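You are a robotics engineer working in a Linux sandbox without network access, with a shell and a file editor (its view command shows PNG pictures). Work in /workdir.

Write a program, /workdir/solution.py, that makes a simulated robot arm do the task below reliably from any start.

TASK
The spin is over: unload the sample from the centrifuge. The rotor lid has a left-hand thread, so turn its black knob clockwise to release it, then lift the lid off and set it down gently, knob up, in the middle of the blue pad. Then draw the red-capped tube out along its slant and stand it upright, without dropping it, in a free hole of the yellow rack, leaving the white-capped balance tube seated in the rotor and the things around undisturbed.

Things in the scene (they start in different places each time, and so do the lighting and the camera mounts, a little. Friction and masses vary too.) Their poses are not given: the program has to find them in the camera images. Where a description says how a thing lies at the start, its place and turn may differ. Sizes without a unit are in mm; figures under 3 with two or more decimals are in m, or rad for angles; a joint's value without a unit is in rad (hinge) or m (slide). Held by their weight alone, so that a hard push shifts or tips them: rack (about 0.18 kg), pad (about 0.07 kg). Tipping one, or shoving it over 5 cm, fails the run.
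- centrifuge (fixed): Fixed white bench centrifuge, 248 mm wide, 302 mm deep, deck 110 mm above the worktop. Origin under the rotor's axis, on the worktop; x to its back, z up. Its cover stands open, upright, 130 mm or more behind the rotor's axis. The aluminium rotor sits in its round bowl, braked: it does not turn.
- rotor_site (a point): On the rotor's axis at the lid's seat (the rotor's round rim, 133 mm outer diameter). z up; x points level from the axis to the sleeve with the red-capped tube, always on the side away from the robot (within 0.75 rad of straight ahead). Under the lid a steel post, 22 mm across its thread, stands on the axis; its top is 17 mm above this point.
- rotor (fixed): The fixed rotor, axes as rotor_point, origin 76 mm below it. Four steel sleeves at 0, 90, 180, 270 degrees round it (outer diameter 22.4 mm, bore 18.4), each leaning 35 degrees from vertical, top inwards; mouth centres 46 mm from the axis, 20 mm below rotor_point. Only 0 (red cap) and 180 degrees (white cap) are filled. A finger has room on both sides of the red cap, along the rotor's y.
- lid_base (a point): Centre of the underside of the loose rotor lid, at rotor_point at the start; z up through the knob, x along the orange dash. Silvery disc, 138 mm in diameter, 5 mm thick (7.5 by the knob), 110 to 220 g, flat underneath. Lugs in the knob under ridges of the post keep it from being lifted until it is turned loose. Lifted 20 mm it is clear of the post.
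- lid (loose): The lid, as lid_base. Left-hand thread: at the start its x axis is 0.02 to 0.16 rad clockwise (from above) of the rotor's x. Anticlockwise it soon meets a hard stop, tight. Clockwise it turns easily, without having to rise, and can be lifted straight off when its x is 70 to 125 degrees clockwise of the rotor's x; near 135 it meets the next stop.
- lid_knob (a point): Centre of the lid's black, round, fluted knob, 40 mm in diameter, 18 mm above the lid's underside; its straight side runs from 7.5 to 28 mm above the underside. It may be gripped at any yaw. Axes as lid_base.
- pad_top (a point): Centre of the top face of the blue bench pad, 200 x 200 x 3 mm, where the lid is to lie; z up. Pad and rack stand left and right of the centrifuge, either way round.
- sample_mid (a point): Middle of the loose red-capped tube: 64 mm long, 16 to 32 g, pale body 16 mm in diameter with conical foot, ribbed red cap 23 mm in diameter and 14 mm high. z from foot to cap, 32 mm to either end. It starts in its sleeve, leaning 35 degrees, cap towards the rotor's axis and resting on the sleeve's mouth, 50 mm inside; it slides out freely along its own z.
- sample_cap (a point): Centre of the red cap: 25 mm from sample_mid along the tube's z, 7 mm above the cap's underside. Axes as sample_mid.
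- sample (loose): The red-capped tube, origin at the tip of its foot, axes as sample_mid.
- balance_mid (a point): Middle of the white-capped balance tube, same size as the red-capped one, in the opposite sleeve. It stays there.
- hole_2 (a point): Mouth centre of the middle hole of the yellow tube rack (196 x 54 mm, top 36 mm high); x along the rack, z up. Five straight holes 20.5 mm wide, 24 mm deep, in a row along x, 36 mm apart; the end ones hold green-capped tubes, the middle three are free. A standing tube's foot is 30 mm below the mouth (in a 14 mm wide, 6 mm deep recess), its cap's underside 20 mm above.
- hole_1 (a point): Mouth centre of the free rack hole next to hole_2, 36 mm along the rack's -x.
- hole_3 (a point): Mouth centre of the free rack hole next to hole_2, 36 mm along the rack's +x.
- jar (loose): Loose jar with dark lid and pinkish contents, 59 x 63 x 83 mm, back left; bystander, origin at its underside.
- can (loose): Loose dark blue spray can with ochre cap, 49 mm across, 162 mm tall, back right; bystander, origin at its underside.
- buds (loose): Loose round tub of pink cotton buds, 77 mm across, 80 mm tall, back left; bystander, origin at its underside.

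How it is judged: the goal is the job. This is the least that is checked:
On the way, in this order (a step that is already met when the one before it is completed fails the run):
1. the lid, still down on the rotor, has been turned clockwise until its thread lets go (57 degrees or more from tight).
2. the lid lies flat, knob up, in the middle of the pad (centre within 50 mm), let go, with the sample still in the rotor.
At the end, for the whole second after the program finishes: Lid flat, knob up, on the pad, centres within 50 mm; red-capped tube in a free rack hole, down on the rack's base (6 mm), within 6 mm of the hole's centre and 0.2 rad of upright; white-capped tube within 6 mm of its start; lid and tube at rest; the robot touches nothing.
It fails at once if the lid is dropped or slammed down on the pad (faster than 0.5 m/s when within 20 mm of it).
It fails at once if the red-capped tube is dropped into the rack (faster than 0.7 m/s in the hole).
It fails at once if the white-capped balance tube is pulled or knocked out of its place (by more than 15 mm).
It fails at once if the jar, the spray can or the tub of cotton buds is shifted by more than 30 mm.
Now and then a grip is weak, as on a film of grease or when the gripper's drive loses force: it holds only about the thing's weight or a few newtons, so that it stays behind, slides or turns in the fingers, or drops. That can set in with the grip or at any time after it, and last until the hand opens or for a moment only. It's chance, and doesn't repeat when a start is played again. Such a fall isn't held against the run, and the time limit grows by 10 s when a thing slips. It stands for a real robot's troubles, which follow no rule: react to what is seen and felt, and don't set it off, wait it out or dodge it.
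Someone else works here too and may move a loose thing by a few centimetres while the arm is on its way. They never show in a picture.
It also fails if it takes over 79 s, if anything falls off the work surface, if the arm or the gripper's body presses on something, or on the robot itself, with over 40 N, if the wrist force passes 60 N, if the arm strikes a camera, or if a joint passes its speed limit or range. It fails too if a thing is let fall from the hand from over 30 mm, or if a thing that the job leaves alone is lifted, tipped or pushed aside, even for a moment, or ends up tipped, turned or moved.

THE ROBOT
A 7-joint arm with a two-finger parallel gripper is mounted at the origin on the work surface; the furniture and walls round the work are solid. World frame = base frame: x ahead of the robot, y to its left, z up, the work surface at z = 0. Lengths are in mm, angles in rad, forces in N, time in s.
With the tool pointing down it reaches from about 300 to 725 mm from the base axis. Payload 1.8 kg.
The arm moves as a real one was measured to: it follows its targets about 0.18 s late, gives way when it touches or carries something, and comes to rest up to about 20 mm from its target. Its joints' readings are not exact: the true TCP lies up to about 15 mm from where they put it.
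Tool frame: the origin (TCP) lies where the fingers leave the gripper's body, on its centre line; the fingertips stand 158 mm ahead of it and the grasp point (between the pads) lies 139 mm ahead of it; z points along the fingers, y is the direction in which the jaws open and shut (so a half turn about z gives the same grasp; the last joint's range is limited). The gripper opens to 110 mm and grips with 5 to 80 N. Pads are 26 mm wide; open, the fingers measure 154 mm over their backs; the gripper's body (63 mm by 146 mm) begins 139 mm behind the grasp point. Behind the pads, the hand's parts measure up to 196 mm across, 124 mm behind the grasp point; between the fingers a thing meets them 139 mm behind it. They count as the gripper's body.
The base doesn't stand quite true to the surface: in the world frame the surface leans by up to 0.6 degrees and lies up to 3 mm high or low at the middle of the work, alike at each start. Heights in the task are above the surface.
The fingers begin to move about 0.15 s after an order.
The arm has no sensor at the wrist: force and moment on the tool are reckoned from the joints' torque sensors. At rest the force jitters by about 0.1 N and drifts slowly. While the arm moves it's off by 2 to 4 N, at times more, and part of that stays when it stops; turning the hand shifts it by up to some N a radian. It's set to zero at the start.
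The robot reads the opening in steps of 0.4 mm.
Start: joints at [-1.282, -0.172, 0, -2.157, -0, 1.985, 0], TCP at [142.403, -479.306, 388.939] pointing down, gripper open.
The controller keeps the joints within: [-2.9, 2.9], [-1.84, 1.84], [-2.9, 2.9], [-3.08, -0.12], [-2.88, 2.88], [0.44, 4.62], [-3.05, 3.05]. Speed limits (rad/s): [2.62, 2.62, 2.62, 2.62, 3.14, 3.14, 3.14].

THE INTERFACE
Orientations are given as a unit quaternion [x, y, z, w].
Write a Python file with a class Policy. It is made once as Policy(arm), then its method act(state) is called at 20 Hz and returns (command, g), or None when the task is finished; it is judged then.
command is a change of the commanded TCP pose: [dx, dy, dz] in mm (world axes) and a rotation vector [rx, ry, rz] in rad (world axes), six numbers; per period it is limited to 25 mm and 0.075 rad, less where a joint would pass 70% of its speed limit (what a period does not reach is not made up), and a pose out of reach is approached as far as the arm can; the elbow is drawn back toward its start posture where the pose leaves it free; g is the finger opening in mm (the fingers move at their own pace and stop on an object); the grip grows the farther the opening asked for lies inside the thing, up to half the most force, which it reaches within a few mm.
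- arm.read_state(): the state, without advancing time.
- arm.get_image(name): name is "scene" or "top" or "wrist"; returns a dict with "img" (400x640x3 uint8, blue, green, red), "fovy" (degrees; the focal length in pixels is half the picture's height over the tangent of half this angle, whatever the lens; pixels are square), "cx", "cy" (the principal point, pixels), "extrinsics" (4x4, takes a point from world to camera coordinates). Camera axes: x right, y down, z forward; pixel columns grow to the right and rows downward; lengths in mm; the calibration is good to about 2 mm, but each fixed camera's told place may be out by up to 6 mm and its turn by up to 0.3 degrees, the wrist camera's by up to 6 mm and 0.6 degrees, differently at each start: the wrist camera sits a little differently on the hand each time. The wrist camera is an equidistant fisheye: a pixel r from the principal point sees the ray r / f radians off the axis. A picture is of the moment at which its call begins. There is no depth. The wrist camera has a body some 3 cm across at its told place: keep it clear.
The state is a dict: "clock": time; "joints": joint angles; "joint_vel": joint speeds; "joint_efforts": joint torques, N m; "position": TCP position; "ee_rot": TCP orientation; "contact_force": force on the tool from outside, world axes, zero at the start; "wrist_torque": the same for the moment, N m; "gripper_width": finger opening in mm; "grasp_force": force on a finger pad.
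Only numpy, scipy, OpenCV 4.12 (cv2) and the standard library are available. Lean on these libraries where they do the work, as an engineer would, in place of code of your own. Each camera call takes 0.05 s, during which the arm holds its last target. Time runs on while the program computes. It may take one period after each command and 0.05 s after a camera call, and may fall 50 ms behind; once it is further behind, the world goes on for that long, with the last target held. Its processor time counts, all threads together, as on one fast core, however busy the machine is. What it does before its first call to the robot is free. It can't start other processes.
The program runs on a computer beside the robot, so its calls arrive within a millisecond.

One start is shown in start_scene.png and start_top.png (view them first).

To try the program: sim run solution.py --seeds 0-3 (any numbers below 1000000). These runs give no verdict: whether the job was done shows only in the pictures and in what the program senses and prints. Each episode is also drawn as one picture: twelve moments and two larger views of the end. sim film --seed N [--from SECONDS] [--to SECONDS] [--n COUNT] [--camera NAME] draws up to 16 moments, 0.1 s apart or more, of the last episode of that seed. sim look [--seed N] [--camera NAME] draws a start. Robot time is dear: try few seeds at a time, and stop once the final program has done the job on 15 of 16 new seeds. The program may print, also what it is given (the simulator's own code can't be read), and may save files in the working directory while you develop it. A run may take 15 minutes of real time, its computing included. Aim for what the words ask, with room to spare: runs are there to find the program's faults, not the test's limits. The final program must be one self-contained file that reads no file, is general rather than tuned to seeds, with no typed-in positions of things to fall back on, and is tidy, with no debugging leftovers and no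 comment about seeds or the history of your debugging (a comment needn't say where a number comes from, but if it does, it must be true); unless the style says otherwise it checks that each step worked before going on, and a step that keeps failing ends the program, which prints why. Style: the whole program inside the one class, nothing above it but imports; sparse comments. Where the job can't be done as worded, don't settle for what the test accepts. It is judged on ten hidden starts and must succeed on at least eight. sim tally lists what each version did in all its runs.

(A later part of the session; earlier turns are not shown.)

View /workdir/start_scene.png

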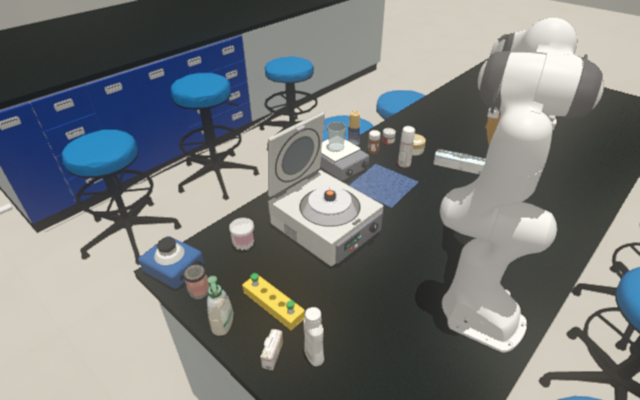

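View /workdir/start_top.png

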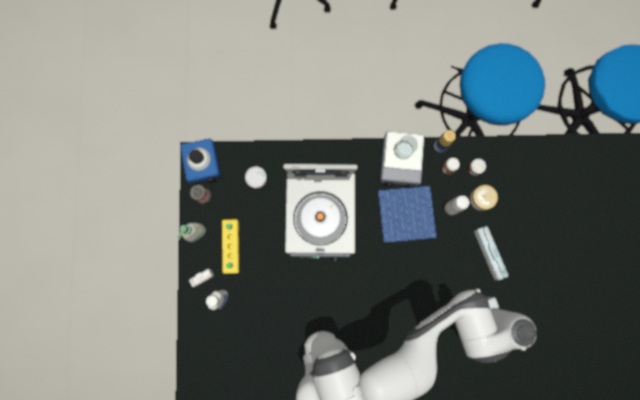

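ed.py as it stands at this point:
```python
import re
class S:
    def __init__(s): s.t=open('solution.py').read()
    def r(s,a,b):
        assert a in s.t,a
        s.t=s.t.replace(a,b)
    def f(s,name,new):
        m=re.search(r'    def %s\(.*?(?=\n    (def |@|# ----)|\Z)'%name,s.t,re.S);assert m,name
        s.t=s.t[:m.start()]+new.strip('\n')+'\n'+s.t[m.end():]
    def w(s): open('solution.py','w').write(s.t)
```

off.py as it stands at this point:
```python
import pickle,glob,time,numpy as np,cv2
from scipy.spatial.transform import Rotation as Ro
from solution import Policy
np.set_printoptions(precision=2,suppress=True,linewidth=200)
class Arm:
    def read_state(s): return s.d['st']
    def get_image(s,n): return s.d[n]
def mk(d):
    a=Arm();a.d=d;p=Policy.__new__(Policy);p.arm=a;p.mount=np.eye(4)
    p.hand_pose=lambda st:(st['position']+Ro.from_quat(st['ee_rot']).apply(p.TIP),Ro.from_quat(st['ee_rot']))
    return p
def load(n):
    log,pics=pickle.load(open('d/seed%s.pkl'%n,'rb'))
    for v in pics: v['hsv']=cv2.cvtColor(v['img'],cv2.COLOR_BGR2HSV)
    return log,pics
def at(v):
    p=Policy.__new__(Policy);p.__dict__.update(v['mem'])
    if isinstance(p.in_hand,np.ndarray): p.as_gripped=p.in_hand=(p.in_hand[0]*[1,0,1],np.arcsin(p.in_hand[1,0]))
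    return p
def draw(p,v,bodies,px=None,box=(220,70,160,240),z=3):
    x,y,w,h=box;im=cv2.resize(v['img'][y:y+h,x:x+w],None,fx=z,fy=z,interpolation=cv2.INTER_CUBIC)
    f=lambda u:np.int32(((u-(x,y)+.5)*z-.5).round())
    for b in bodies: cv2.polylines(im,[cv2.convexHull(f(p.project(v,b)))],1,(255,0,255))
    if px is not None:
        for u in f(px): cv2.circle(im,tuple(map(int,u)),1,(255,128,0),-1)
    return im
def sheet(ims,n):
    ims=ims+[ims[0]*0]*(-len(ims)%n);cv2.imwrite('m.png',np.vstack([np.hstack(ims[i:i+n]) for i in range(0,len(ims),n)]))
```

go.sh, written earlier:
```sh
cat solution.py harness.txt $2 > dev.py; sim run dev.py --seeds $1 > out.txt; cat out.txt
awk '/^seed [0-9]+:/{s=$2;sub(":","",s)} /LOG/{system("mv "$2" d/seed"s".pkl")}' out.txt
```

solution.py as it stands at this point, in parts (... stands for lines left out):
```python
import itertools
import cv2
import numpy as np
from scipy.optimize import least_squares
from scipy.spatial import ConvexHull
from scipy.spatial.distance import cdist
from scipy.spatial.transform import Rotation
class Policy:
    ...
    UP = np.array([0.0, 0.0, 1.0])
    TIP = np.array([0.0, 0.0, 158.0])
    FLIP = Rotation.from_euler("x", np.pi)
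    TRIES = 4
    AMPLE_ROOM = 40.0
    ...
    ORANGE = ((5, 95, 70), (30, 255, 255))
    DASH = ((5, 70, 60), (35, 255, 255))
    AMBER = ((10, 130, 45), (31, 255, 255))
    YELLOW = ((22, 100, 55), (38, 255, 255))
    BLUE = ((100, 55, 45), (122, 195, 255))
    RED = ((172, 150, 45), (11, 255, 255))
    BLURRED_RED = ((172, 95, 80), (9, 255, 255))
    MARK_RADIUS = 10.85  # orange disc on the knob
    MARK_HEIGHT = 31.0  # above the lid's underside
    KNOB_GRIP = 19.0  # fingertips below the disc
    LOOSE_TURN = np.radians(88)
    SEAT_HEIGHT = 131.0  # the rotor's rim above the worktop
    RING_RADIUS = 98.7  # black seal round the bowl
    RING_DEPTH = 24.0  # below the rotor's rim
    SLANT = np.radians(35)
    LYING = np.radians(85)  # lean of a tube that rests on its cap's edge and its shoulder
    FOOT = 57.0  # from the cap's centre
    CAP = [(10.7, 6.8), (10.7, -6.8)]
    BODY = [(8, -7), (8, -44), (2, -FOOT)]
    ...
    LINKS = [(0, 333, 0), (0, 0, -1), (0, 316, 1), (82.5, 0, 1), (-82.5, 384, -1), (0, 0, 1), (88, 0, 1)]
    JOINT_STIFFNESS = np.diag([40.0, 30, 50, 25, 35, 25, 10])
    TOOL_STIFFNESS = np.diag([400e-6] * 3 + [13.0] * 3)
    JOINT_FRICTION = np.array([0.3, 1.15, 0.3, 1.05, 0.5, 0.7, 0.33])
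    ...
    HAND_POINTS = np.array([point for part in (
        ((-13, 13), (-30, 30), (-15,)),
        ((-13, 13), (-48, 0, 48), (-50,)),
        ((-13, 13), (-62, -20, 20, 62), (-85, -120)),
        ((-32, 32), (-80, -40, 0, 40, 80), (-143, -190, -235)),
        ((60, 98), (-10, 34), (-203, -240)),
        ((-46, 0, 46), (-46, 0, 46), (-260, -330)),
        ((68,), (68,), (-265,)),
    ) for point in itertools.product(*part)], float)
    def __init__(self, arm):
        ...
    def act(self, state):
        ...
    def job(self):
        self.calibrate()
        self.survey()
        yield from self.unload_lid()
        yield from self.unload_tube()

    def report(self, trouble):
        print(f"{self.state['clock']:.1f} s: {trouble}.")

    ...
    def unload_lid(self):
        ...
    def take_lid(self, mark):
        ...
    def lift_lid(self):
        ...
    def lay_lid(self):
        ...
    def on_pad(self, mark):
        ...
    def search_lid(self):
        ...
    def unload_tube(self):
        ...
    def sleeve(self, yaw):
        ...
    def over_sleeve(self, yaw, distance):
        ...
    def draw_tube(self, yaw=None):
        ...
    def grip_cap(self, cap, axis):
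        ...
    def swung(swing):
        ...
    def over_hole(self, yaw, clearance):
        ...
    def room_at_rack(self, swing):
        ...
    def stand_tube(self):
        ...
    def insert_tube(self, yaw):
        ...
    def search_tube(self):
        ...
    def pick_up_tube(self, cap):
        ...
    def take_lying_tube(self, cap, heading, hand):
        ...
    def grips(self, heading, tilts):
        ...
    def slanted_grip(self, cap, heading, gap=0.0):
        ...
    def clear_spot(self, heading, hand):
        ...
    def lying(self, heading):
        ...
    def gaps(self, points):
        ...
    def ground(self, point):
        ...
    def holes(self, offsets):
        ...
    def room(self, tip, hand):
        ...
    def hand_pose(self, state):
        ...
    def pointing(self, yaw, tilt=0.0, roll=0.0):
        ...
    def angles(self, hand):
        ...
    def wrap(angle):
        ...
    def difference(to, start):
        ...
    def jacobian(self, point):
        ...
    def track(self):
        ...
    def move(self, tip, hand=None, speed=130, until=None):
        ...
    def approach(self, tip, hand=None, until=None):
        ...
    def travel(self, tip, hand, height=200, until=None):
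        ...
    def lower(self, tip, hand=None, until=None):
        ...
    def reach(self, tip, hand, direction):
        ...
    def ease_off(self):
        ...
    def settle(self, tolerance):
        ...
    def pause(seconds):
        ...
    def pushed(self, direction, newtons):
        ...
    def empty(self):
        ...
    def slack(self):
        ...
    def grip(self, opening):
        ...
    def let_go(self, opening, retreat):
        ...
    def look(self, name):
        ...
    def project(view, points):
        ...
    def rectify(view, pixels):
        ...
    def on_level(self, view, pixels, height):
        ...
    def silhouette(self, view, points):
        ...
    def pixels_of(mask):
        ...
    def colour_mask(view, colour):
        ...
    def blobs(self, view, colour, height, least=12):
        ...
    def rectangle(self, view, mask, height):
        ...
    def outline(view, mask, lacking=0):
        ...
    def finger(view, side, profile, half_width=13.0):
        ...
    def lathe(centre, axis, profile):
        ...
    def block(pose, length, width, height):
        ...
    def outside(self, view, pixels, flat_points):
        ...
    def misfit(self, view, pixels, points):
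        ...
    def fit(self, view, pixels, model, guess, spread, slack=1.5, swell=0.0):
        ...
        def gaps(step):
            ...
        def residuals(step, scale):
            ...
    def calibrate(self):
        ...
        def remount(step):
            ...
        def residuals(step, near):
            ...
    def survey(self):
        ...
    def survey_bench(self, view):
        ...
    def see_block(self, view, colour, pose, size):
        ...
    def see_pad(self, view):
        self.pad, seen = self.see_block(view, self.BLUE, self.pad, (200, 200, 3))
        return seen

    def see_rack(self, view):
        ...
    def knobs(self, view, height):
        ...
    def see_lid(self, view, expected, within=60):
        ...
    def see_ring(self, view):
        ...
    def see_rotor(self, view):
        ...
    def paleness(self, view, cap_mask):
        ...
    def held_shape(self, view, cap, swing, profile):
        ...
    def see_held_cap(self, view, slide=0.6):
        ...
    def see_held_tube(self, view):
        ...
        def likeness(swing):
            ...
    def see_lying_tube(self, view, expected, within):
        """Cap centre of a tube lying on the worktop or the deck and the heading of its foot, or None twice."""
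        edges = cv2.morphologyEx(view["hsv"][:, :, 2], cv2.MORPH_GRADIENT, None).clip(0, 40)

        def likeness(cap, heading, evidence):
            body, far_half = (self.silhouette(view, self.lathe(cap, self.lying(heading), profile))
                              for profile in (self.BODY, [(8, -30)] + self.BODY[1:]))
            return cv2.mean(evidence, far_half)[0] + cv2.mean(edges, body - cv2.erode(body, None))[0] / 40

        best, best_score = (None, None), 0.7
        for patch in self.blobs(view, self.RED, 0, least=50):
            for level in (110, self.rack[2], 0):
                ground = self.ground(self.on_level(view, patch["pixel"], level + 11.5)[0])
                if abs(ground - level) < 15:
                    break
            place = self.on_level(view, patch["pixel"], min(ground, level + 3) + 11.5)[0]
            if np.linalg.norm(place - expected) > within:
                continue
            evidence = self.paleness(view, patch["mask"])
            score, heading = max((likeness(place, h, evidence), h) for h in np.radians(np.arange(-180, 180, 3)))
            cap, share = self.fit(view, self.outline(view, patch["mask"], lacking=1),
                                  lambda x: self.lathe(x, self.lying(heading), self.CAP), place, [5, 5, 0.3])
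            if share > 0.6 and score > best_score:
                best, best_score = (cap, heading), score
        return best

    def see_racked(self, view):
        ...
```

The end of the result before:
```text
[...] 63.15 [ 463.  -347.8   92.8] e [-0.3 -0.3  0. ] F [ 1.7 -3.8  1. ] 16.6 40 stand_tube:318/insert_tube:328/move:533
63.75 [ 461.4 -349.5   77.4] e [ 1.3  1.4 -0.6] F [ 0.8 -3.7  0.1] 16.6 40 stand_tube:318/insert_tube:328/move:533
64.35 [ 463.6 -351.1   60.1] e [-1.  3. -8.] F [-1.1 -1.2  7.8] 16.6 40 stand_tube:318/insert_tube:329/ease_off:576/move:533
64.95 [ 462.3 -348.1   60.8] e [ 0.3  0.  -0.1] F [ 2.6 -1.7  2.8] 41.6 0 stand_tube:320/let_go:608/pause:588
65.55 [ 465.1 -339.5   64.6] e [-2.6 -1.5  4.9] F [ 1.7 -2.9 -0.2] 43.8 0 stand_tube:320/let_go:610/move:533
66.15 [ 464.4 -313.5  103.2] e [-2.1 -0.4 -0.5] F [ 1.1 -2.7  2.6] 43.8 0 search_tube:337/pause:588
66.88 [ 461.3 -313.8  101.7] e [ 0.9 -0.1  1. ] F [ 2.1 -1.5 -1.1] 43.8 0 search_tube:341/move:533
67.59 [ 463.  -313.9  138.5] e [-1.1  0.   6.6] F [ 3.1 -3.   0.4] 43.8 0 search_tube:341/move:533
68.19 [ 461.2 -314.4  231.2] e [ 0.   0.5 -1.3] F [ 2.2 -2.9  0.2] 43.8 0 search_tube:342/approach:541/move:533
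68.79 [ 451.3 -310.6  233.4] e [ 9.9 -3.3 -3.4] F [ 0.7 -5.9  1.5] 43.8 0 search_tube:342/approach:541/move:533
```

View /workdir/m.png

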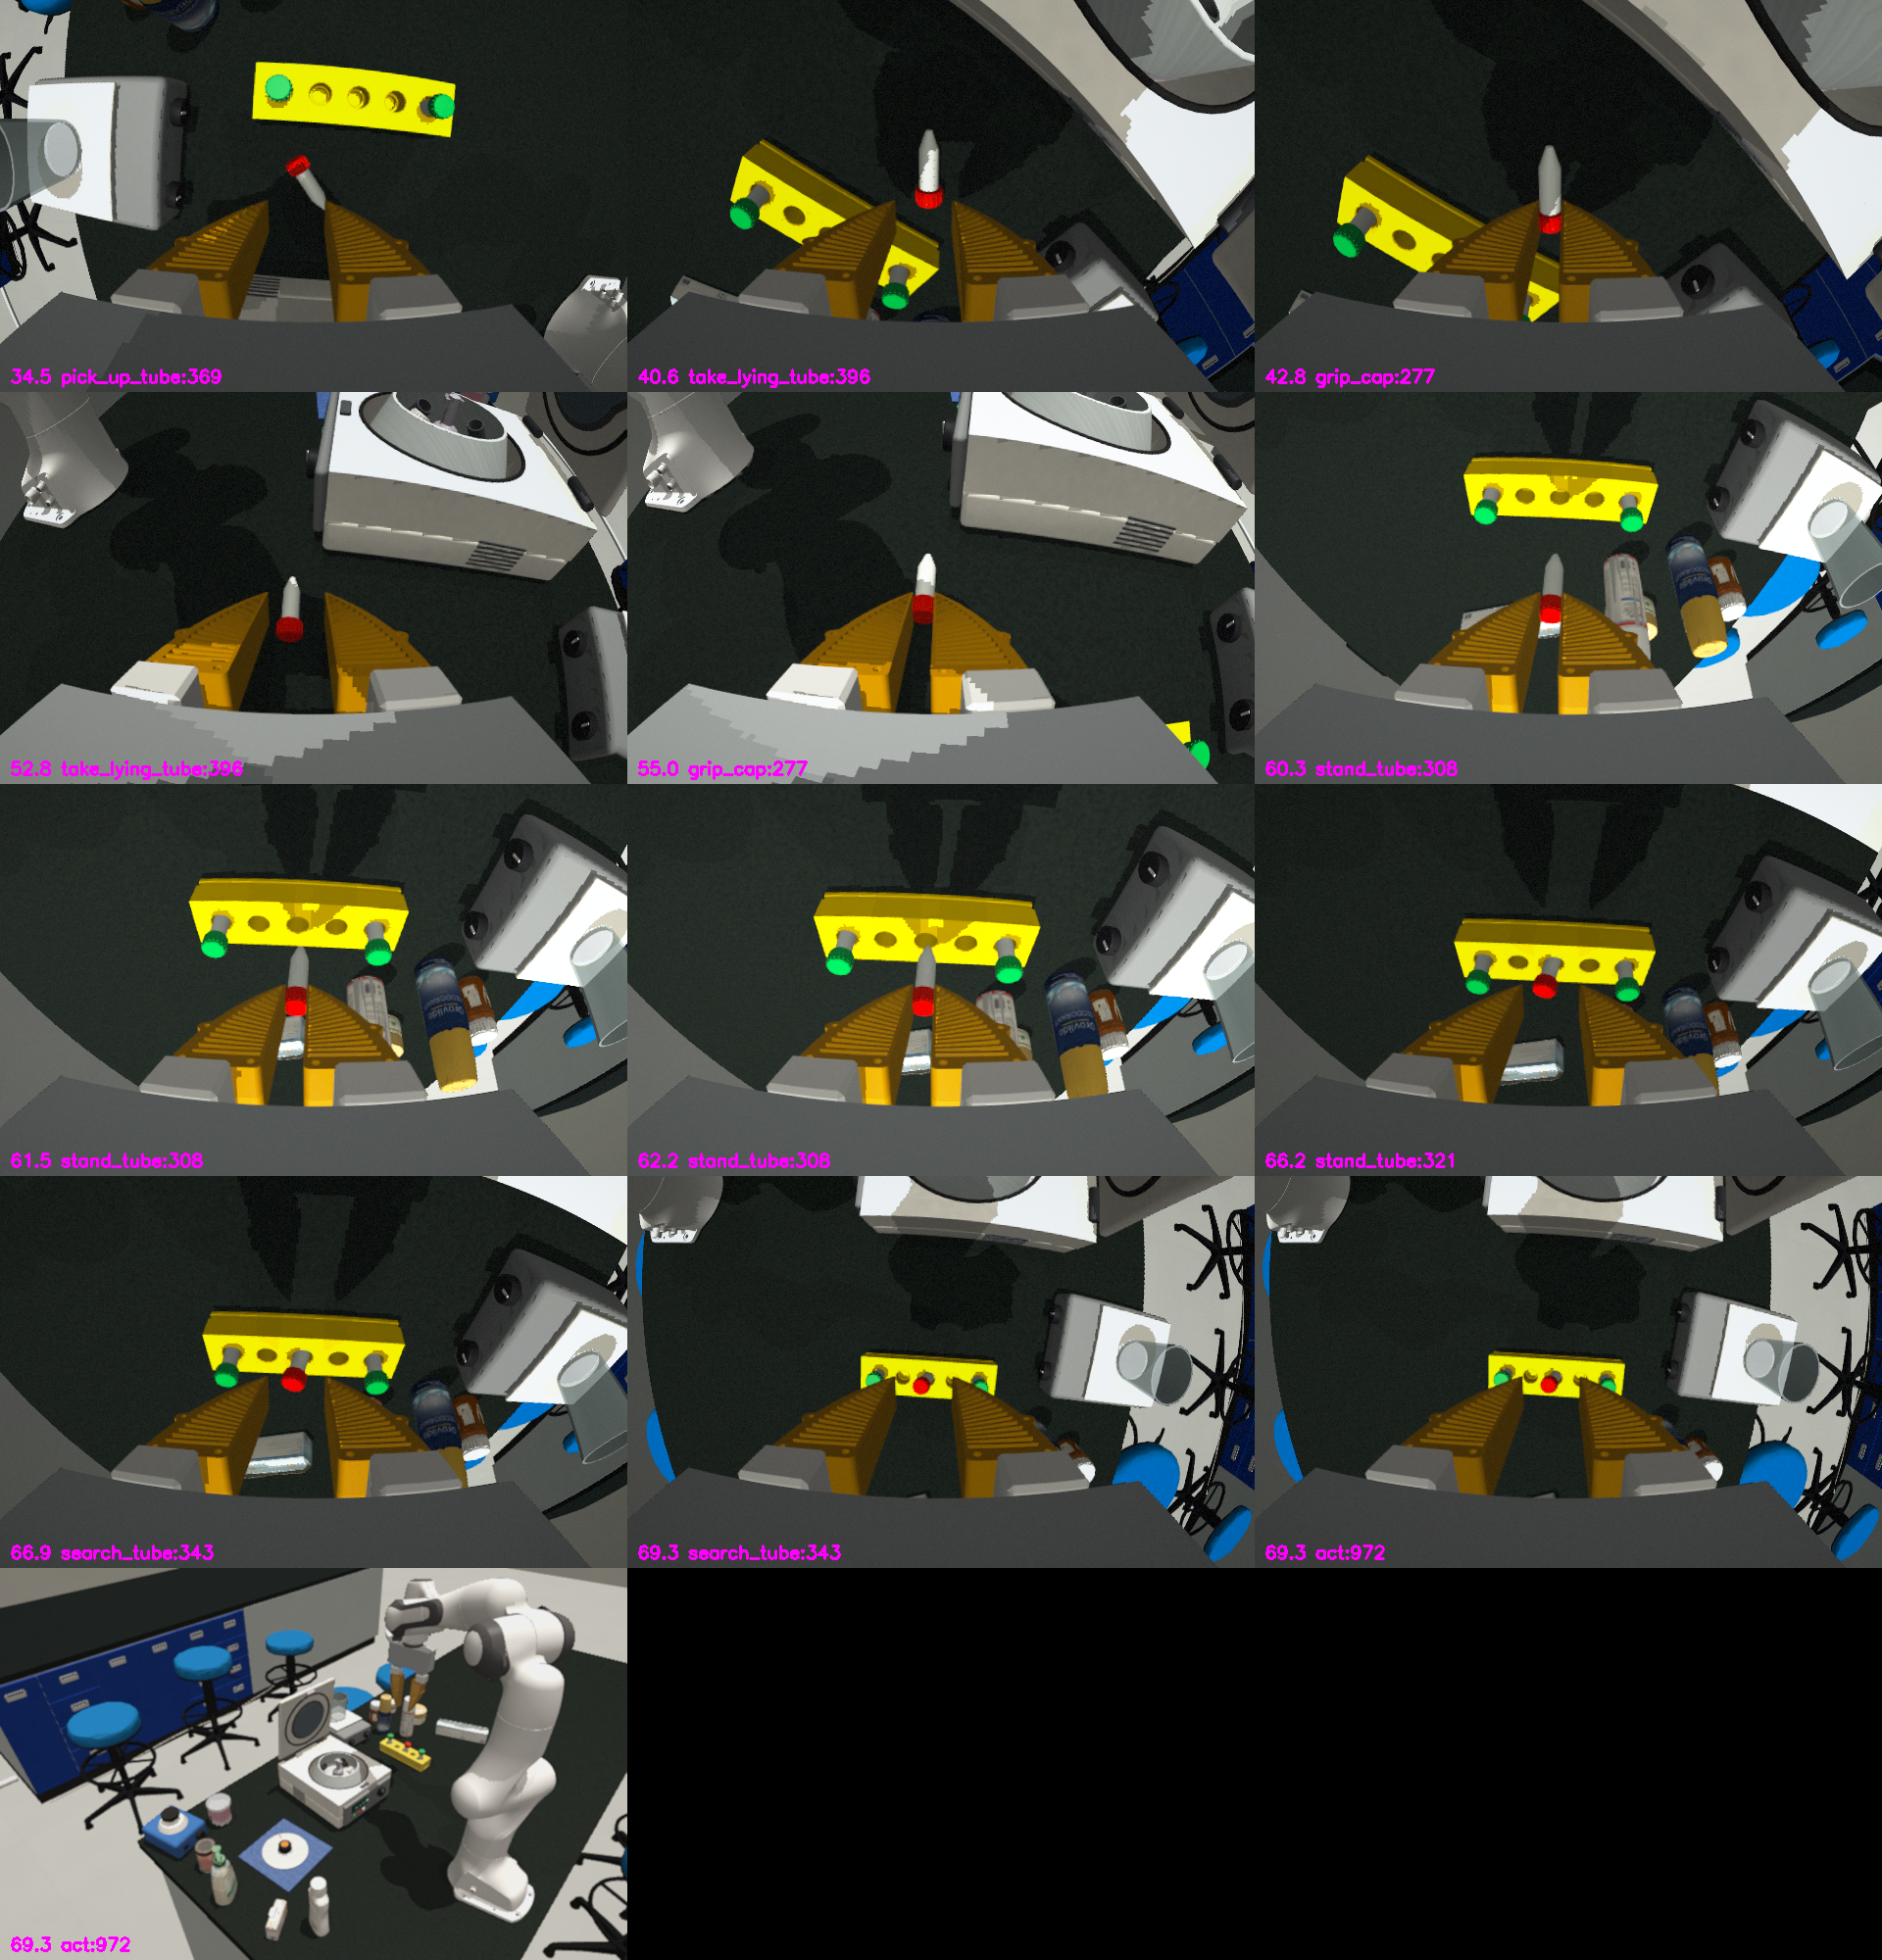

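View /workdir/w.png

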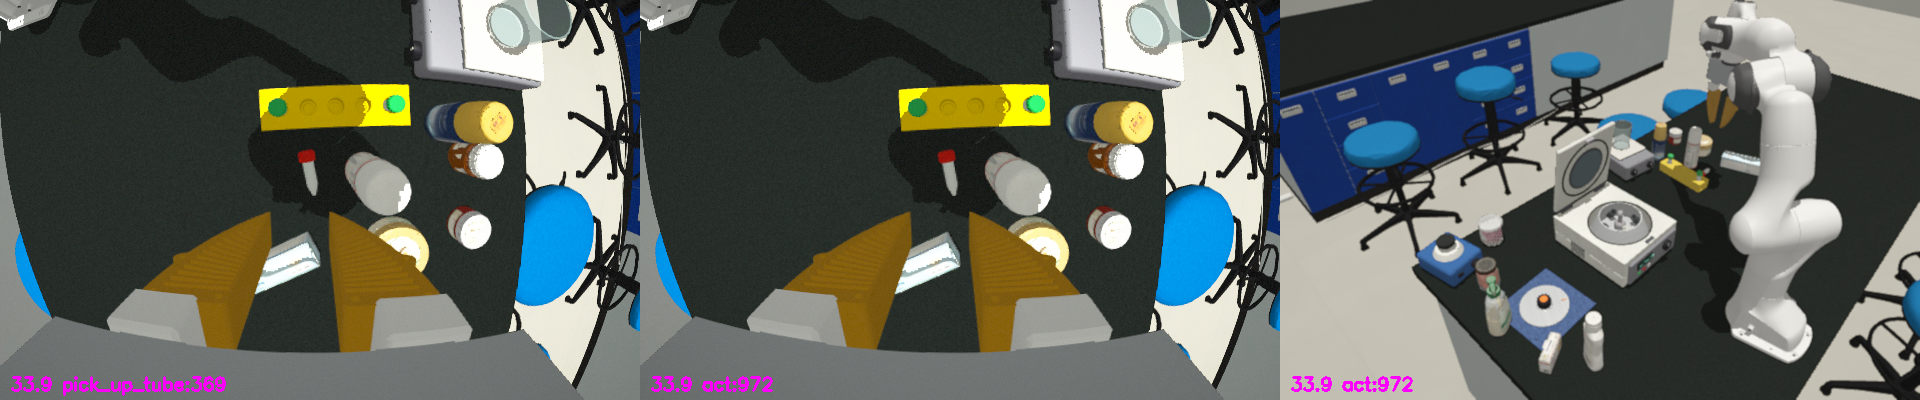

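```bash
cd /workdir; python3 - <<'E'
from ed import *
s=S()
s.r("(None, None), 0.7","(None, None), 0.82")
s.r("""        yield from self.unload_tube()

    def report(self, trouble):
        print(f"{self.state['clock']:.1f} s: {trouble}.")""","""        yield from self.unload_tube()
        self.report("the lid is on the pad and the tube is in the rack")

    def report(self, news):
        print(f"{self.state['clock']:.1f} s: {news}.")""")
s.r("""        self.pad, seen = self.see_block(view, self.BLUE, self.pad, (200, 200, 3))
        return seen
""","""        self.pad, _ = self.see_block(view, self.BLUE, self.pad, (200, 200, 3))
""")
s.w()
E
awk 'length>120' solution.py; sim run solution.py --seeds 100-107 | tee o1.txt
cat > ends.py <<'E'
import re,sys,cv2,numpy as np
f=re.findall(r'seed (\d+) drawn, picture: (\S+)',open(sys.argv[1]).read());ims=[]
for n,p in f:
    im=cv2.imread(p)[675:];im=np.hstack([im[90:340,150:450],im[120:370,770:1070]]);ims.append(cv2.putText(cv2.resize(im,None,fx=1.55,fy=1.55,interpolation=cv2.INTER_CUBIC),n,(8,28),0,.9,(255,0,255),2))
ims+=[ims[0]*0]*(len(ims)%2);cv2.imwrite('m.png',np.vstack([np.hstack(ims[i:i+2]) for i in range(0,len(ims),2)]))
E
python3 ends.py o1.txt
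```

View /workdir/m.png

```text
seed 100: ran (41.48 s, 0.07 s of it while the program computed)
  peaks (forces smoothed over 0.04 s; joint_speed as a share of its limit): {'wrist_N': 6.56, 'joint_speed': 0.52}
  printed:
    40.0 s: the lid is on the pad and the tube is in the rack.
seed 101: ran (43.57 s, 0.07 s of it while the program computed)
  peaks (forces smoothed over 0.04 s; joint_speed as a share of its limit): {'wrist_N': 7.28, 'joint_speed': 0.45}
  printed:
    26.6 s: the fingers have no firm hold of the cap.
    42.1 s: the lid is on the pad and the tube is in the rack.
seed 102: ran (38.83 s, 0.08 s of it while the program computed)
  peaks (forces smoothed over 0.04 s; joint_speed as a share of its limit): {'wrist_N': 6.92, 'joint_speed': 0.43}; upsets: ['pad was moved 26 mm at 11.1 s']
  printed:
    37.4 s: the lid is on the pad and the tube is in the rack.
seed 103: ran (40.12 s, 0.07 s of it while the program computed)
  peaks (forces smoothed over 0.04 s; joint_speed as a share of its limit): {'wrist_N': 5.2, 'joint_speed': 0.44}; upsets: ['pad was moved 18 mm at 11.4 s']
  printed:
    38.7 s: the lid is on the pad and the tube is in the rack.
seed 104: ran (42.22 s, 0.07 s of it while the program computed)
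  peaks (forces smoothed over 0.04 s; joint_speed as a share of its limit): {'wrist_N': 6.18, 'joint_speed': 0.54}
  printed:
    40.8 s: the lid is on the pad and the tube is in the rack.
seed 105: ran (39.95 s)
  peaks (forces smoothed over 0.04 s; joint_speed as a share of its limit): {'wrist_N': 5.28, 'joint_speed': 0.55}; upsets: ['pad was moved 29 mm at 11.8 s']
  printed:
    38.6 s: the lid is on the pad and the tube is in the rack.
seed 106: ran (42.75 s)
  peaks (forces smoothed over 0.04 s; joint_speed as a share of its limit): {'wrist_N': 6.06, 'joint_speed': 0.58}
  printed:
    24.6 s: the red cap is not in its sleeve.
    29.1 s: the red cap is not in its sleeve.
    33.8 s: the red cap is not in its sleeve.
    38.4 s: the red cap is not in its sleeve.
    Stopped: the tube could not be moved to the rack (the red cap is not in its sleeve).
seed 107: ran (38.78 s, 0.07 s of it while the program computed)
  peaks (forces smoothed over 0.04 s; joint_speed as a share of its limit): {'wrist_N': 6.91, 'joint_speed': 0.65}
  printed:
    37.4 s: the lid is on the pad and the tube is in the rack.
seed 100 drawn, picture: /workdir/pics/film_37_100.png
seed 101 drawn, picture: /workdir/pics/film_37_101.png
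seed 102 drawn, picture: /workdir/pics/film_37_102.png
seed 103 drawn, picture: /workdir/pics/film_37_103.png
seed 104 drawn, picture: /workdir/pics/film_37_104.png
seed 105 drawn, picture: /workdir/pics/film_37_105.png
seed 106 drawn, picture: /workdir/pics/film_37_106.png
seed 107 drawn, picture: /workdir/pics/film_37_107.png
8 run
```

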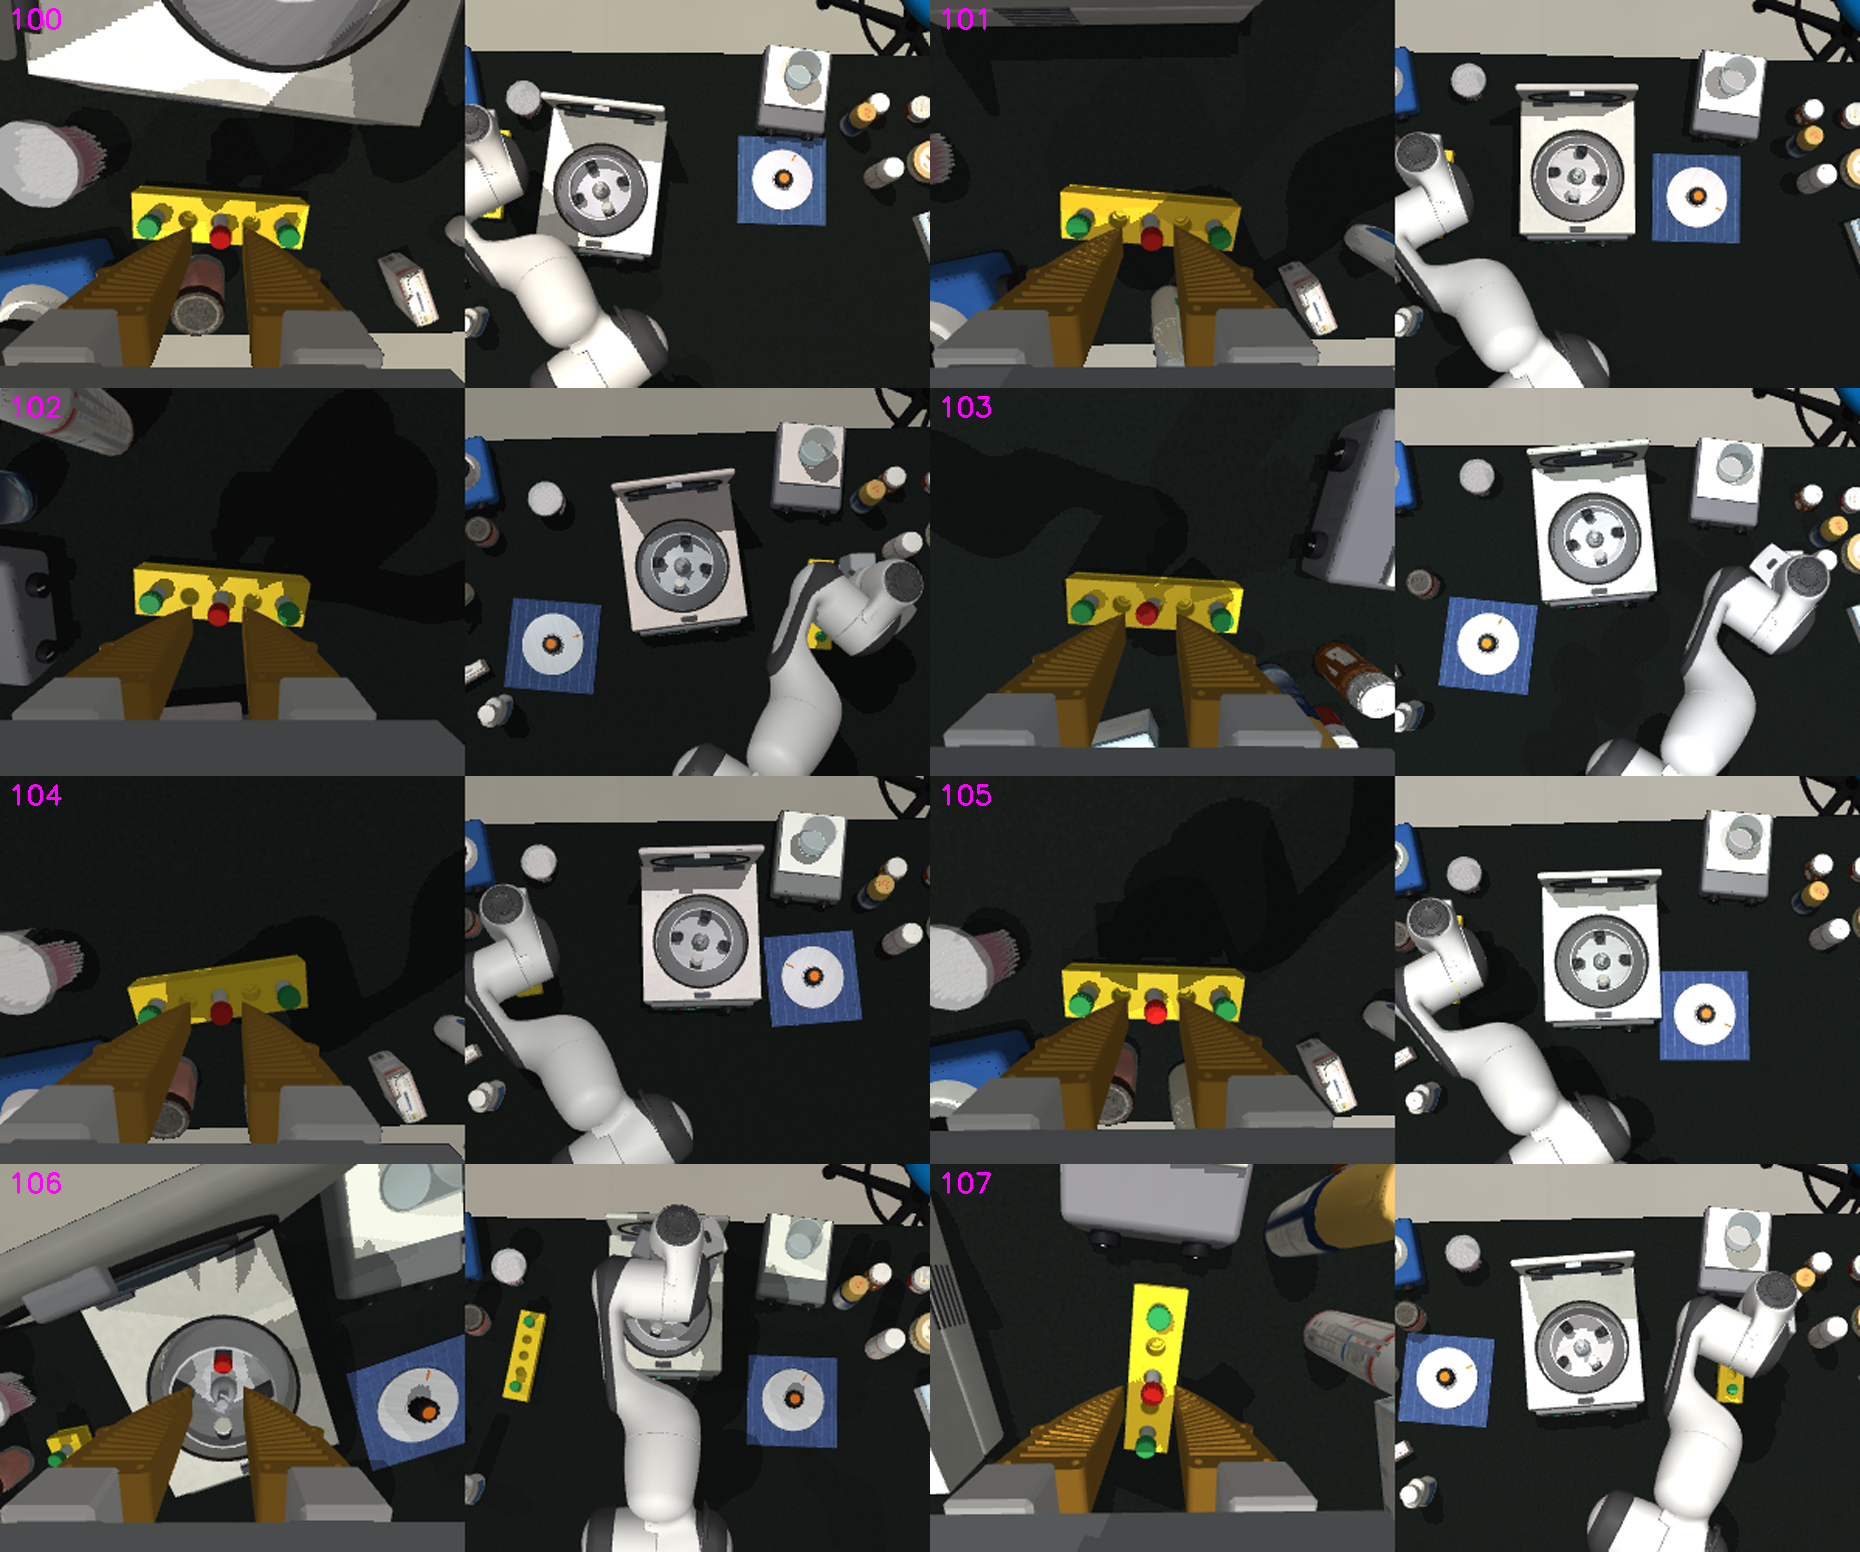

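```bash
cd /workdir; cat > stop.txt <<'E'

Policy.TRIES=1
E
sh go.sh 106 stop.txt; cat > t11.py <<'E'
from off import *
import sys
ims=[]
for n in sys.argv[1:]:
    log,pics=load(n)
    for v in [v for v in pics if v['tag'][:4]=='draw'][:2]:
        p=at(v);s0=p.seat;f=p.fit;R=[]
        def fit(v,px,*a,**k):
            r=f(v,px,*a,**k);R.append((px,r));return r
        p.fit=fit;y=p.see_rotor(v);c=p.sleeve(y or 0)[0]
        print(n,s0,R[0][1][0],round(R[0][1][1],2),y,[(b['place']-c,int(b['mask'].sum())) for b in p.blobs(v,p.RED,c[2],100)][:2])
        ims.append(draw(p,v,[],R[0][0],(140,100,320,260),2))
sheet(ims[:6],3)
E
python3 t11.py 106 0 1 2 3 4 5 6 7 8 9 10 11
```

View /workdir/m.png

```text
seed 106: ran (28.85 s)
  peaks (forces smoothed over 0.04 s; joint_speed as a share of its limit): {'wrist_N': 5.48, 'joint_speed': 0.58}
  printed:
    24.4 s: the red cap is not in its sleeve.
    Stopped: the tube could not be moved to the rack (the red cap is not in its sleeve).
    LOG d/r_55704.pkl seat [607.5 -20.1 130.4] pad [ 423.7 -304.4   -2.     1.5] rack [508.2 294.8  36.    3. ] mount [ 0.4 -1.9  3.1]
seed 106 drawn, picture: /workdir/pics/film_38_106.png
1 run
106 [605.25 -19.26 129.79] [608.25 -12.33 109.88] 1.0 -0.40060928299830906 [(array([ 0.08, -0.03, -0.  ]), 399)]
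106 [608.25 -12.33 133.88] [607.03 -11.66 110.09] 1.0 None []
0 [519.18   0.97 131.45] [520.66   7.25 109.55] 0.96 0.15474303715847032 [(array([-0.38, -0.06, -0.  ]), 474)]
0 [520.69   7.24 132.5 ] [520.45   7.32 109.56] 1.0 0.15411883309750343 [(array([-0.44, -0.07,  0.  ]), 684)]
1 [634.17 -33.43 128.75] [636.82 -27.04 110.01] 0.99 0.002560864852502736 [(array([-0.66, -0.  ,  0.  ]), 481)]
1 [636.82 -27.04 134.01] [636.86 -26.61 109.26] 1.0 -0.0032433392252214713 [(array([-0.79,  0.  ,  0.  ]), 676)]
2 [444.31  24.24 132.24] [446.37  30.78 109.22] 1.0 -0.6475288099960642 [(array([-0.38,  0.29,  0.  ]), 456)]
2 [446.38  30.79 132.18] [445.64  31.94 108.61] 0.99 -0.6470708030459473 [(array([-0.27,  0.2 ,  0.  ]), 643)]
3 [445.49  52.85 131.12] [447.96  61.35 108.71] 0.99 -0.42476154431112756 [(array([ 136.01, -443.62,    0.  ]), 105), (array([-0.48,  0.22,  0.  ]), 486)]
3 [447.96  61.35 132.71] [446.5   61.01 108.69] 1.0 -0.41002321004179043 [(array([-0.32,  0.14,  0.  ]), 682)]
4 [457.48 -68.62 127.39] [461.99 -61.3  106.68] 0.99 -0.45223107611001984 [(array([-0.64,  0.31,  0.  ]), 456)]
4 [461.99 -61.3  130.68] [460.47 -60.48 108.79] 1.0 -0.44721242072263684 [(array([-0.1 ,  0.05,  0.  ]), 635)]
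5 [514.76 -23.11 129.51] [516.97 -17.32 106.46] 0.99 0.34964019685161607 [(array([-0.56, -0.21,  0.  ]), 464)]
5 [516.97 -17.32 130.46] [516.56 -17.09 107.26] 1.0 0.35069003951433475 [(array([-0.36, -0.13,  0.  ]), 669)]
6 [514.82  46.65 131.7 ] [516.3   54.28 109.73] 0.96 -0.2498115615998493 [(array([-0.48,  0.12,  0.  ]), 492)]
6 [516.3   54.28 133.73] [515.64  54.69 109.21] 1.0 -0.24799471478263613 [(array([-0.31,  0.08,  0.  ]), 695)]
7 [486.67  57.46 132.51] [487.14  61.84 109.  ] 0.97 0.34092592734492466 [(array([-0.11, -0.04, -0.  ]), 479), (array([ 111.64, -492.11,   -0.  ]), 145)]
7 [487.14  61.84 133.  ] [487.15  63.12 109.02] 1.0 0.3168404393929745 [(array([-0.42, -0.14,  0.  ]), 680)]
8 [548.1    3.39 131.62] [549.89  10.49 109.44] 1.0 -0.09362609438267658 [(array([-0.34,  0.03, -0.  ]), 483)]
8 [549.89  10.49 133.44] [549.6   11.05 108.62] 1.0 -0.09476649580112541 [(array([-0.55,  0.05,  0.  ]), 684)]
9 [536.41  26.9  129.66] [537.99  32.94 109.26] 0.84 0.5602591380846307 [(array([-0.96, -0.6 ,  0.  ]), 448)]
9 [537.99  32.94 133.26] [536.45  32.05 110.71] 1.0 0.5569602606288792 [(array([-0.27, -0.17,  0.  ]), 644)]
10 [628.49 -49.5  131.45] [629.78 -44.65 109.08] 0.97 0.3224865313703402 [(array([-0.43, -0.14, -0.  ]), 460)]
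10 [629.82 -44.65 133.02] [629.37 -45.06 108.95] 1.0 0.3316703731337526 [(array([-0.38, -0.13,  0.  ]), 638)]
11 [547.61 106.16 134.02] [547.81 112.68 110.8 ] 1.0 0.11606495064696085 [(array([-0.5 , -0.06,  0.  ]), 473)]
11 [547.81 112.68 134.8 ] [547.27 113.37 110.08] 1.0 0.11341468762478385 [(array([-0.63, -0.07,  0.  ]), 648)]
```

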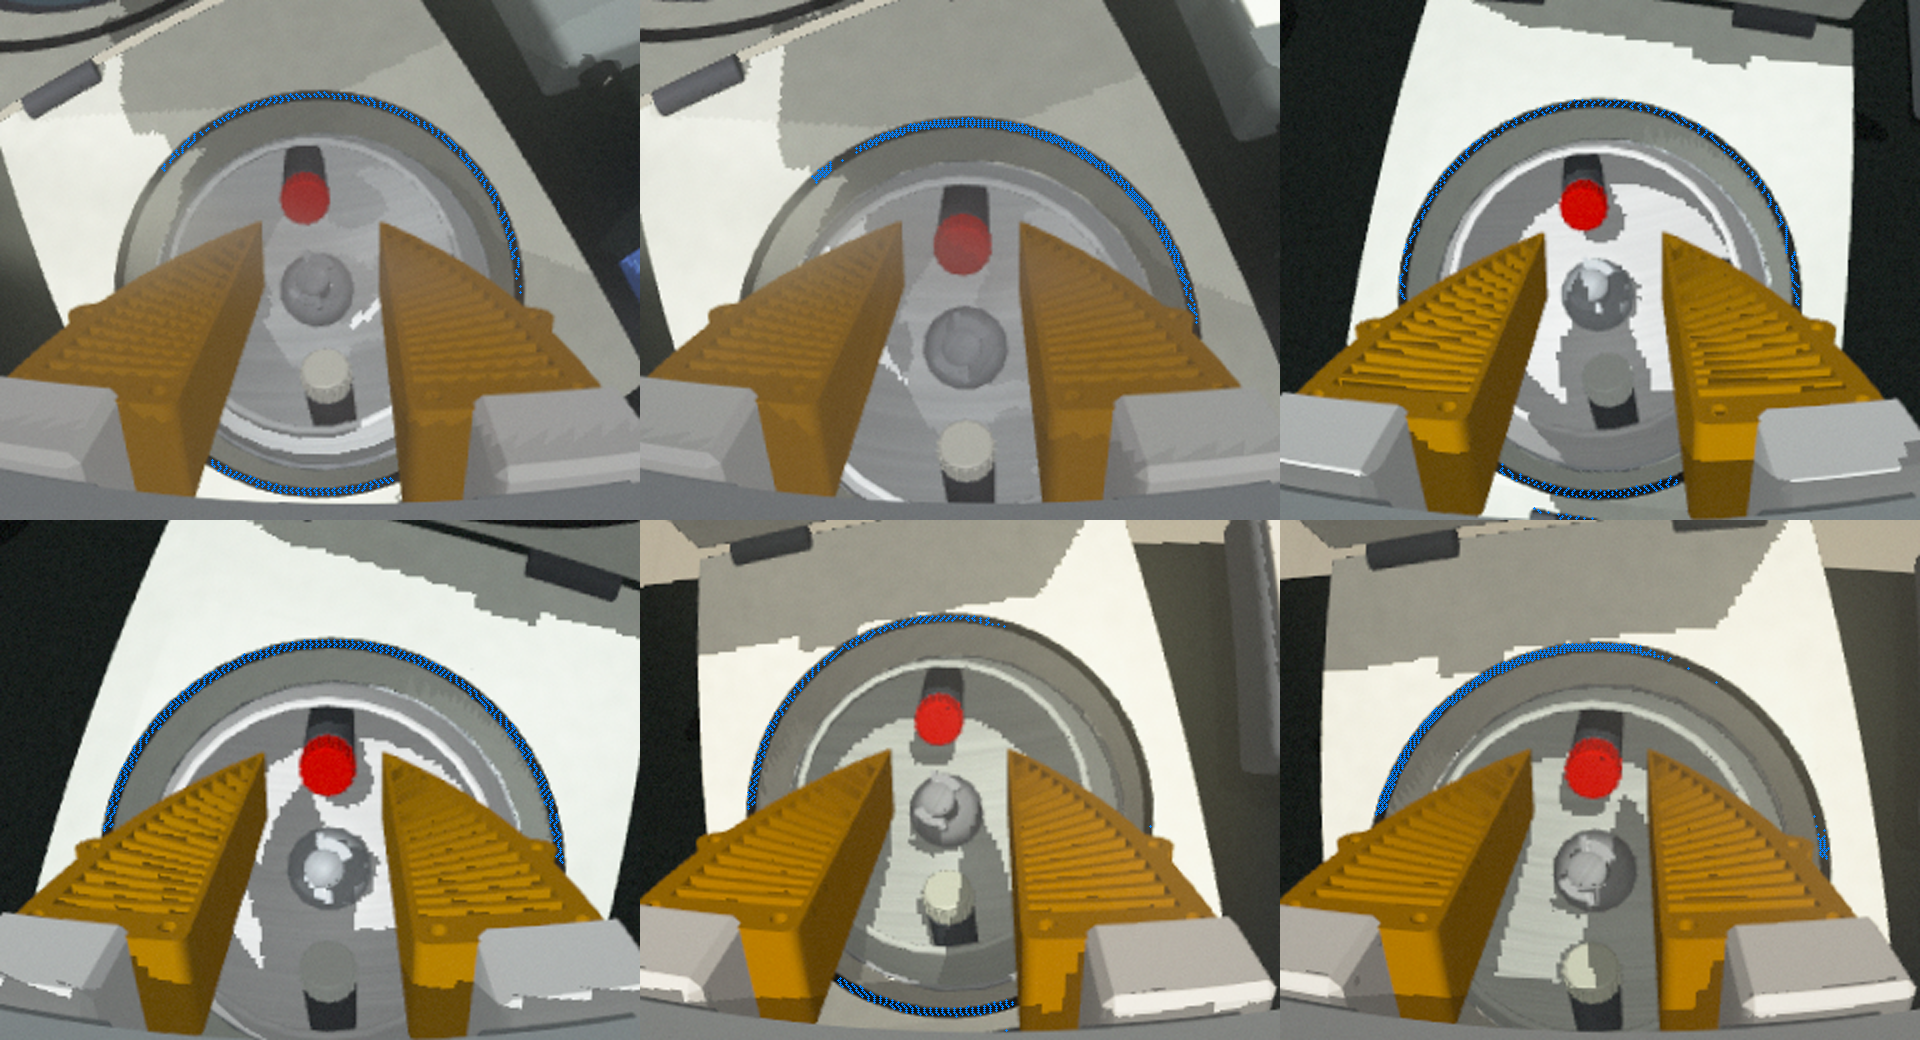

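```bash
cd /workdir; cat > t12.py <<'E'
from off import *
import sys,collections
def veil(v,c):
    if c is None: return v
    im=(np.clip(((v['img']/255.)**2.2)*c[3]+c[:3],0,1)**(1/2.2)*255).astype(np.uint8);return dict(v,img=im,hsv=cv2.cvtColor(im,cv2.COLOR_BGR2HSV),hidden=v['hidden'].copy())
def meas(v,pics):
    p=at(v);t=v['tag'];o={};p.overview=pics[1];p.clutter_gap=np.zeros((400,640),np.float32);N=np.full(3,np.nan)
    if t[:5]=='calib':
        p.mount=np.eye(4);p.look=lambda n:v
        try:p.calibrate();o['cal']=p.mount[:3,3]+p.mount[:3,:3]@[0,20,235]
        except RuntimeError:o['cal']=N
    if t[:7]=='survey:':
        p.look=lambda n:v;p.clutter=None
        try:p.survey();o['survey']=np.r_[p.seat,p.pad[:2],p.rack[:2]]/3
        except RuntimeError:o['survey']=np.full(7,np.nan)
    if v['cam']!='wrist':return o
    if t[:8] in('take_lid','lay_lid:','lift_lid'):
        m,d=p.see_lid(v,v['tip']-[0,0,10]);o['mark']=N if m is None else m/1.5
        if t[0]=='t':o['dash']=np.nan if d is None else d*30
    if t[:3]=='lay': r,ok=p.see_block(v,p.BLUE,p.pad,(200,200,3));o['pad']=r[:3]/2 if ok else N
    if t[:4]=='draw' and v['width']>40:y=p.see_rotor(v);o['cap']=N if y is None else p.sleeve(y)[0]
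    if t[:4] in('draw','grip') and v['width']<30 and p.in_hand is not None:c,m=p.see_held_cap(v);o['heldcap']=N if m is None else c
    if t[:5]=='stand':
        o['rack']=p.rack[:3] if p.see_rack(v) else N
        if v['width']<30 and 88<v['tip'][2]<125:p.see_held_tube(v);o['foot']=p.in_hand[0]-57*p.swung(p.in_hand[1])
        if v['width']>30:o['racked']=9.*p.see_racked(v)
    return o
C={'white':np.array([.05,.05,.05,1]),'warm':np.array([.012,.035,.05,1]),'dim':np.array([0,0,0,.55])}
bad=collections.defaultdict(list);tot=collections.Counter()
for n in sys.argv[1:]:
    log,pics=load(n)
    for v in pics:
        a=meas(v,pics);tot.update(a.keys())
        for k in a:
            if np.isnan(a[k]).any():bad['plain',k].append((n,v['t']))
        for c in C:
            b=meas(veil(v,C[c]),pics)
            for k in a:
                e=np.linalg.norm(a[k]-b[k])
                if not e<2 and not np.isnan(a[k]).any():bad[c,k].append('%s:%.1f'%(n,e))
print(tot)
for k in sorted(bad):print(k,*bad[k])
E
python3 - <<'E'
from ed import *
s=S()
s.r("    RED = ((172, 150, 45), (11, 255, 255))\n    BLURRED_RED = ((172, 95, 80), (9, 255, 255))","    RED = ((172, 75, 45), (11, 255, 255))")
s.r("BLURRED_RED","RED")
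s.r("(dip > 30) & (dip > 0.8 * value)","(dip > 20) & (dip > 0.3 * value)")
s.r("1.4 * np.median(knob, axis=0).min() + 20","1.15 * np.median(knob, axis=0).min() + 15")
s.r("(180, 100, 255)","(180, 125, 255)")
s.r("""                yield from self.move(np.r_[spot[:2], 230])
""","""                yield from self.move(np.r_[spot[:2], 230])
""")
s.r("""        for spot in (None, self.tip):
            if spot is not None:
                yield from self.move""","""        at_rotor = np.linalg.norm((self.tip - self.seat)[:2]) < 70
        for spot in (None, self.seat if at_rotor else self.tip):
            if spot is not None:
                yield from self.move(self.goal[0] + self.UP * 30)
                yield from self.move""")
s.r("            if np.linalg.norm((self.tip - self.seat)[:2]) < 70:\n","            if at_rotor:\n")
s.w()
E
OMP_NUM_THREADS=1 python3 t12.py 106 0 1 2 3 4 5 6 7 8 9 10 11; python3 t11.py 106 0 1 2 4 9 10| cut -c1-170
```

```text
Counter({'mark': 89, 'dash': 42, 'pad': 40, 'rack': 40, 'cap': 27, 'foot': 18, 'heldcap': 17, 'cal': 13, 'survey': 13, 'racked': 9})
('dim', 'survey') 6:7.4
('warm', 'cal') 5:2.2
('warm', 'cap') 4:7.3
('warm', 'dash') 1:nan 1:nan 2:nan 5:nan 5:nan 11:nan
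('warm', 'mark') 0:3.5 0:2.7 0:2.5 1:3.4 1:nan 1:nan 1:nan 1:nan 1:nan 2:nan 2:3.0 3:3.9 3:2.8 3:2.1 3:3.0 4:2.3 4:2.1 4:2.3 4:2.9 4:2.1 4:3.3 4:2.0 4:nan 4:2.6 5:nan 5:nan 5:2.6 5:2.6 5:2.4 5:2.0 5:3.5 6:3.6 6:2.3 6:2.1 6:2.4 6:3.8 7:3.0 7:2.8 7:2.1 7:2.2 7:3.1 8:2.7 8:2.4 8:3.6 10:2.4 10:nan 10:nan 10:nan 11:3.7 11:nan 11:2.3
('warm', 'rack') 7:2.0 7:2.2 10:2.1
('warm', 'survey') 6:6.9
('white', 'cal') 106:14.3 1:53.1 2:nan 3:52.8 4:nan 5:nan 6:17.8 7:nan 8:44.6 9:nan 11:22.4
('white', 'cap') 4:2.8
('white', 'foot') 5:2.6 7:37.7 7:58.1 9:50.3 9:50.8
('white', 'mark') 0:3.1 0:2.1 0:2.2 2:2.5 2:2.3 2:2.7 3:3.5 3:2.5 5:2.2 6:2.3 7:3.7 7:2.4 7:2.2 7:2.6 8:2.7 8:2.2 8:2.3
('white', 'rack') 0:2.7 0:3.3 7:nan 7:8.7 10:2.6 10:2.9 10:3.1 11:2.2
('white', 'survey') 6:7.0
106 [605.25 -19.26 129.79] [608.35 -12.36 109.34] 0.95 -0.39464536491165314 [(array([-0.63,  0.26,  0.  ]), 519)]
106 [608.25 -12.33 133.88] [607.15 -11.93 109.44] 0.99 -0.3909889198762342 [(array([-0.43,  0.18,  0.  ]), 705)]
0 [519.18   0.97 131.45] [520.65   7.39 109.15] 0.93 0.14847316610770417 [(array([ 16.14, 360.84,   0.  ]), 703), (array([-0.22, -0.03,  0.  ]), 518)]
0 [520.69   7.24 132.5 ] [520.68   7.46 108.77] 0.97 0.1508623956912806 [(array([ 20.61, 352.06,   0.  ]), 778), (array([-0.55, -0.08,  0.  ]), 733)]
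1 [634.17 -33.43 128.75] [636.8  -26.99 109.68] 0.98 0.0019489773900134226 [(array([-0.48, -0.  , -0.  ]), 542), (array([ -3.92, 259.21,  -0.  ]), 419)]
1 [636.82 -27.04 134.01] [636.85 -26.72 109.11] 0.97 0.0006216111846856674 [(array([  2.53, 252.19,   0.  ]), 522), (array([-0.73, -0.  ,  0.  ]), 737)]
2 [444.31  24.24 132.24] [446.04  30.52 109.08] 0.98 -0.632764158449436 [(array([-0.26,  0.19,  0.  ]), 501), (array([139.41, 217.05,   0.  ]), 255)]
2 [446.38  30.79 132.18] [445.25  32.16 109.09] 0.96 -0.647051326801861 [(array([141.92, 205.53,   0.  ]), 245), (array([ 0.06, -0.05,  0.  ]), 703)]
4 [457.48 -68.62 127.39] [465.86 -63.46 100.09] 0.84 -0.4374715660541131 [(array([ 137. , -309.1,   -0. ]), 325), (array([ 131.37, -368.49,   -0.  ]), 187)]
4 [461.99 -61.3  130.68] [461.02 -60.53 107.95] 0.98 -0.45145551338324624 [(array([ 138.26, -294.47,   -0.  ]), 408), (array([ 131.46, -347.75,    0.  ]), 221)]
9 [536.41  26.9  129.66] [538.07  32.46 108.4 ] 0.93 0.571876361493617 [(array([-50.35, 216.99,   0.  ]), 832), (array([-0.36, -0.23,  0.  ]), 514)]
9 [537.99  32.94 133.26] [537.71  32.08 107.45] 0.97 0.5769939140545631 [(array([-43.13, 213.03,   0.  ]), 1007), (array([-0.57, -0.37,  0.  ]), 719)]
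10 [628.49 -49.5  131.45] [629.77 -44.45 108.64] 0.94 0.31774289929178207 [(array([ -3.58, 212.05,   0.  ]), 425), (array([-51.09, 301.73,   0.  ]), 782)]
10 [629.82 -44.65 133.02] [629.05 -45.01 109.25] 0.98 0.3232805663051501 [(array([  2.59, 205.77,   0.  ]), 533), (array([-43.09, 293.08,   0.  ]), 932)]
```

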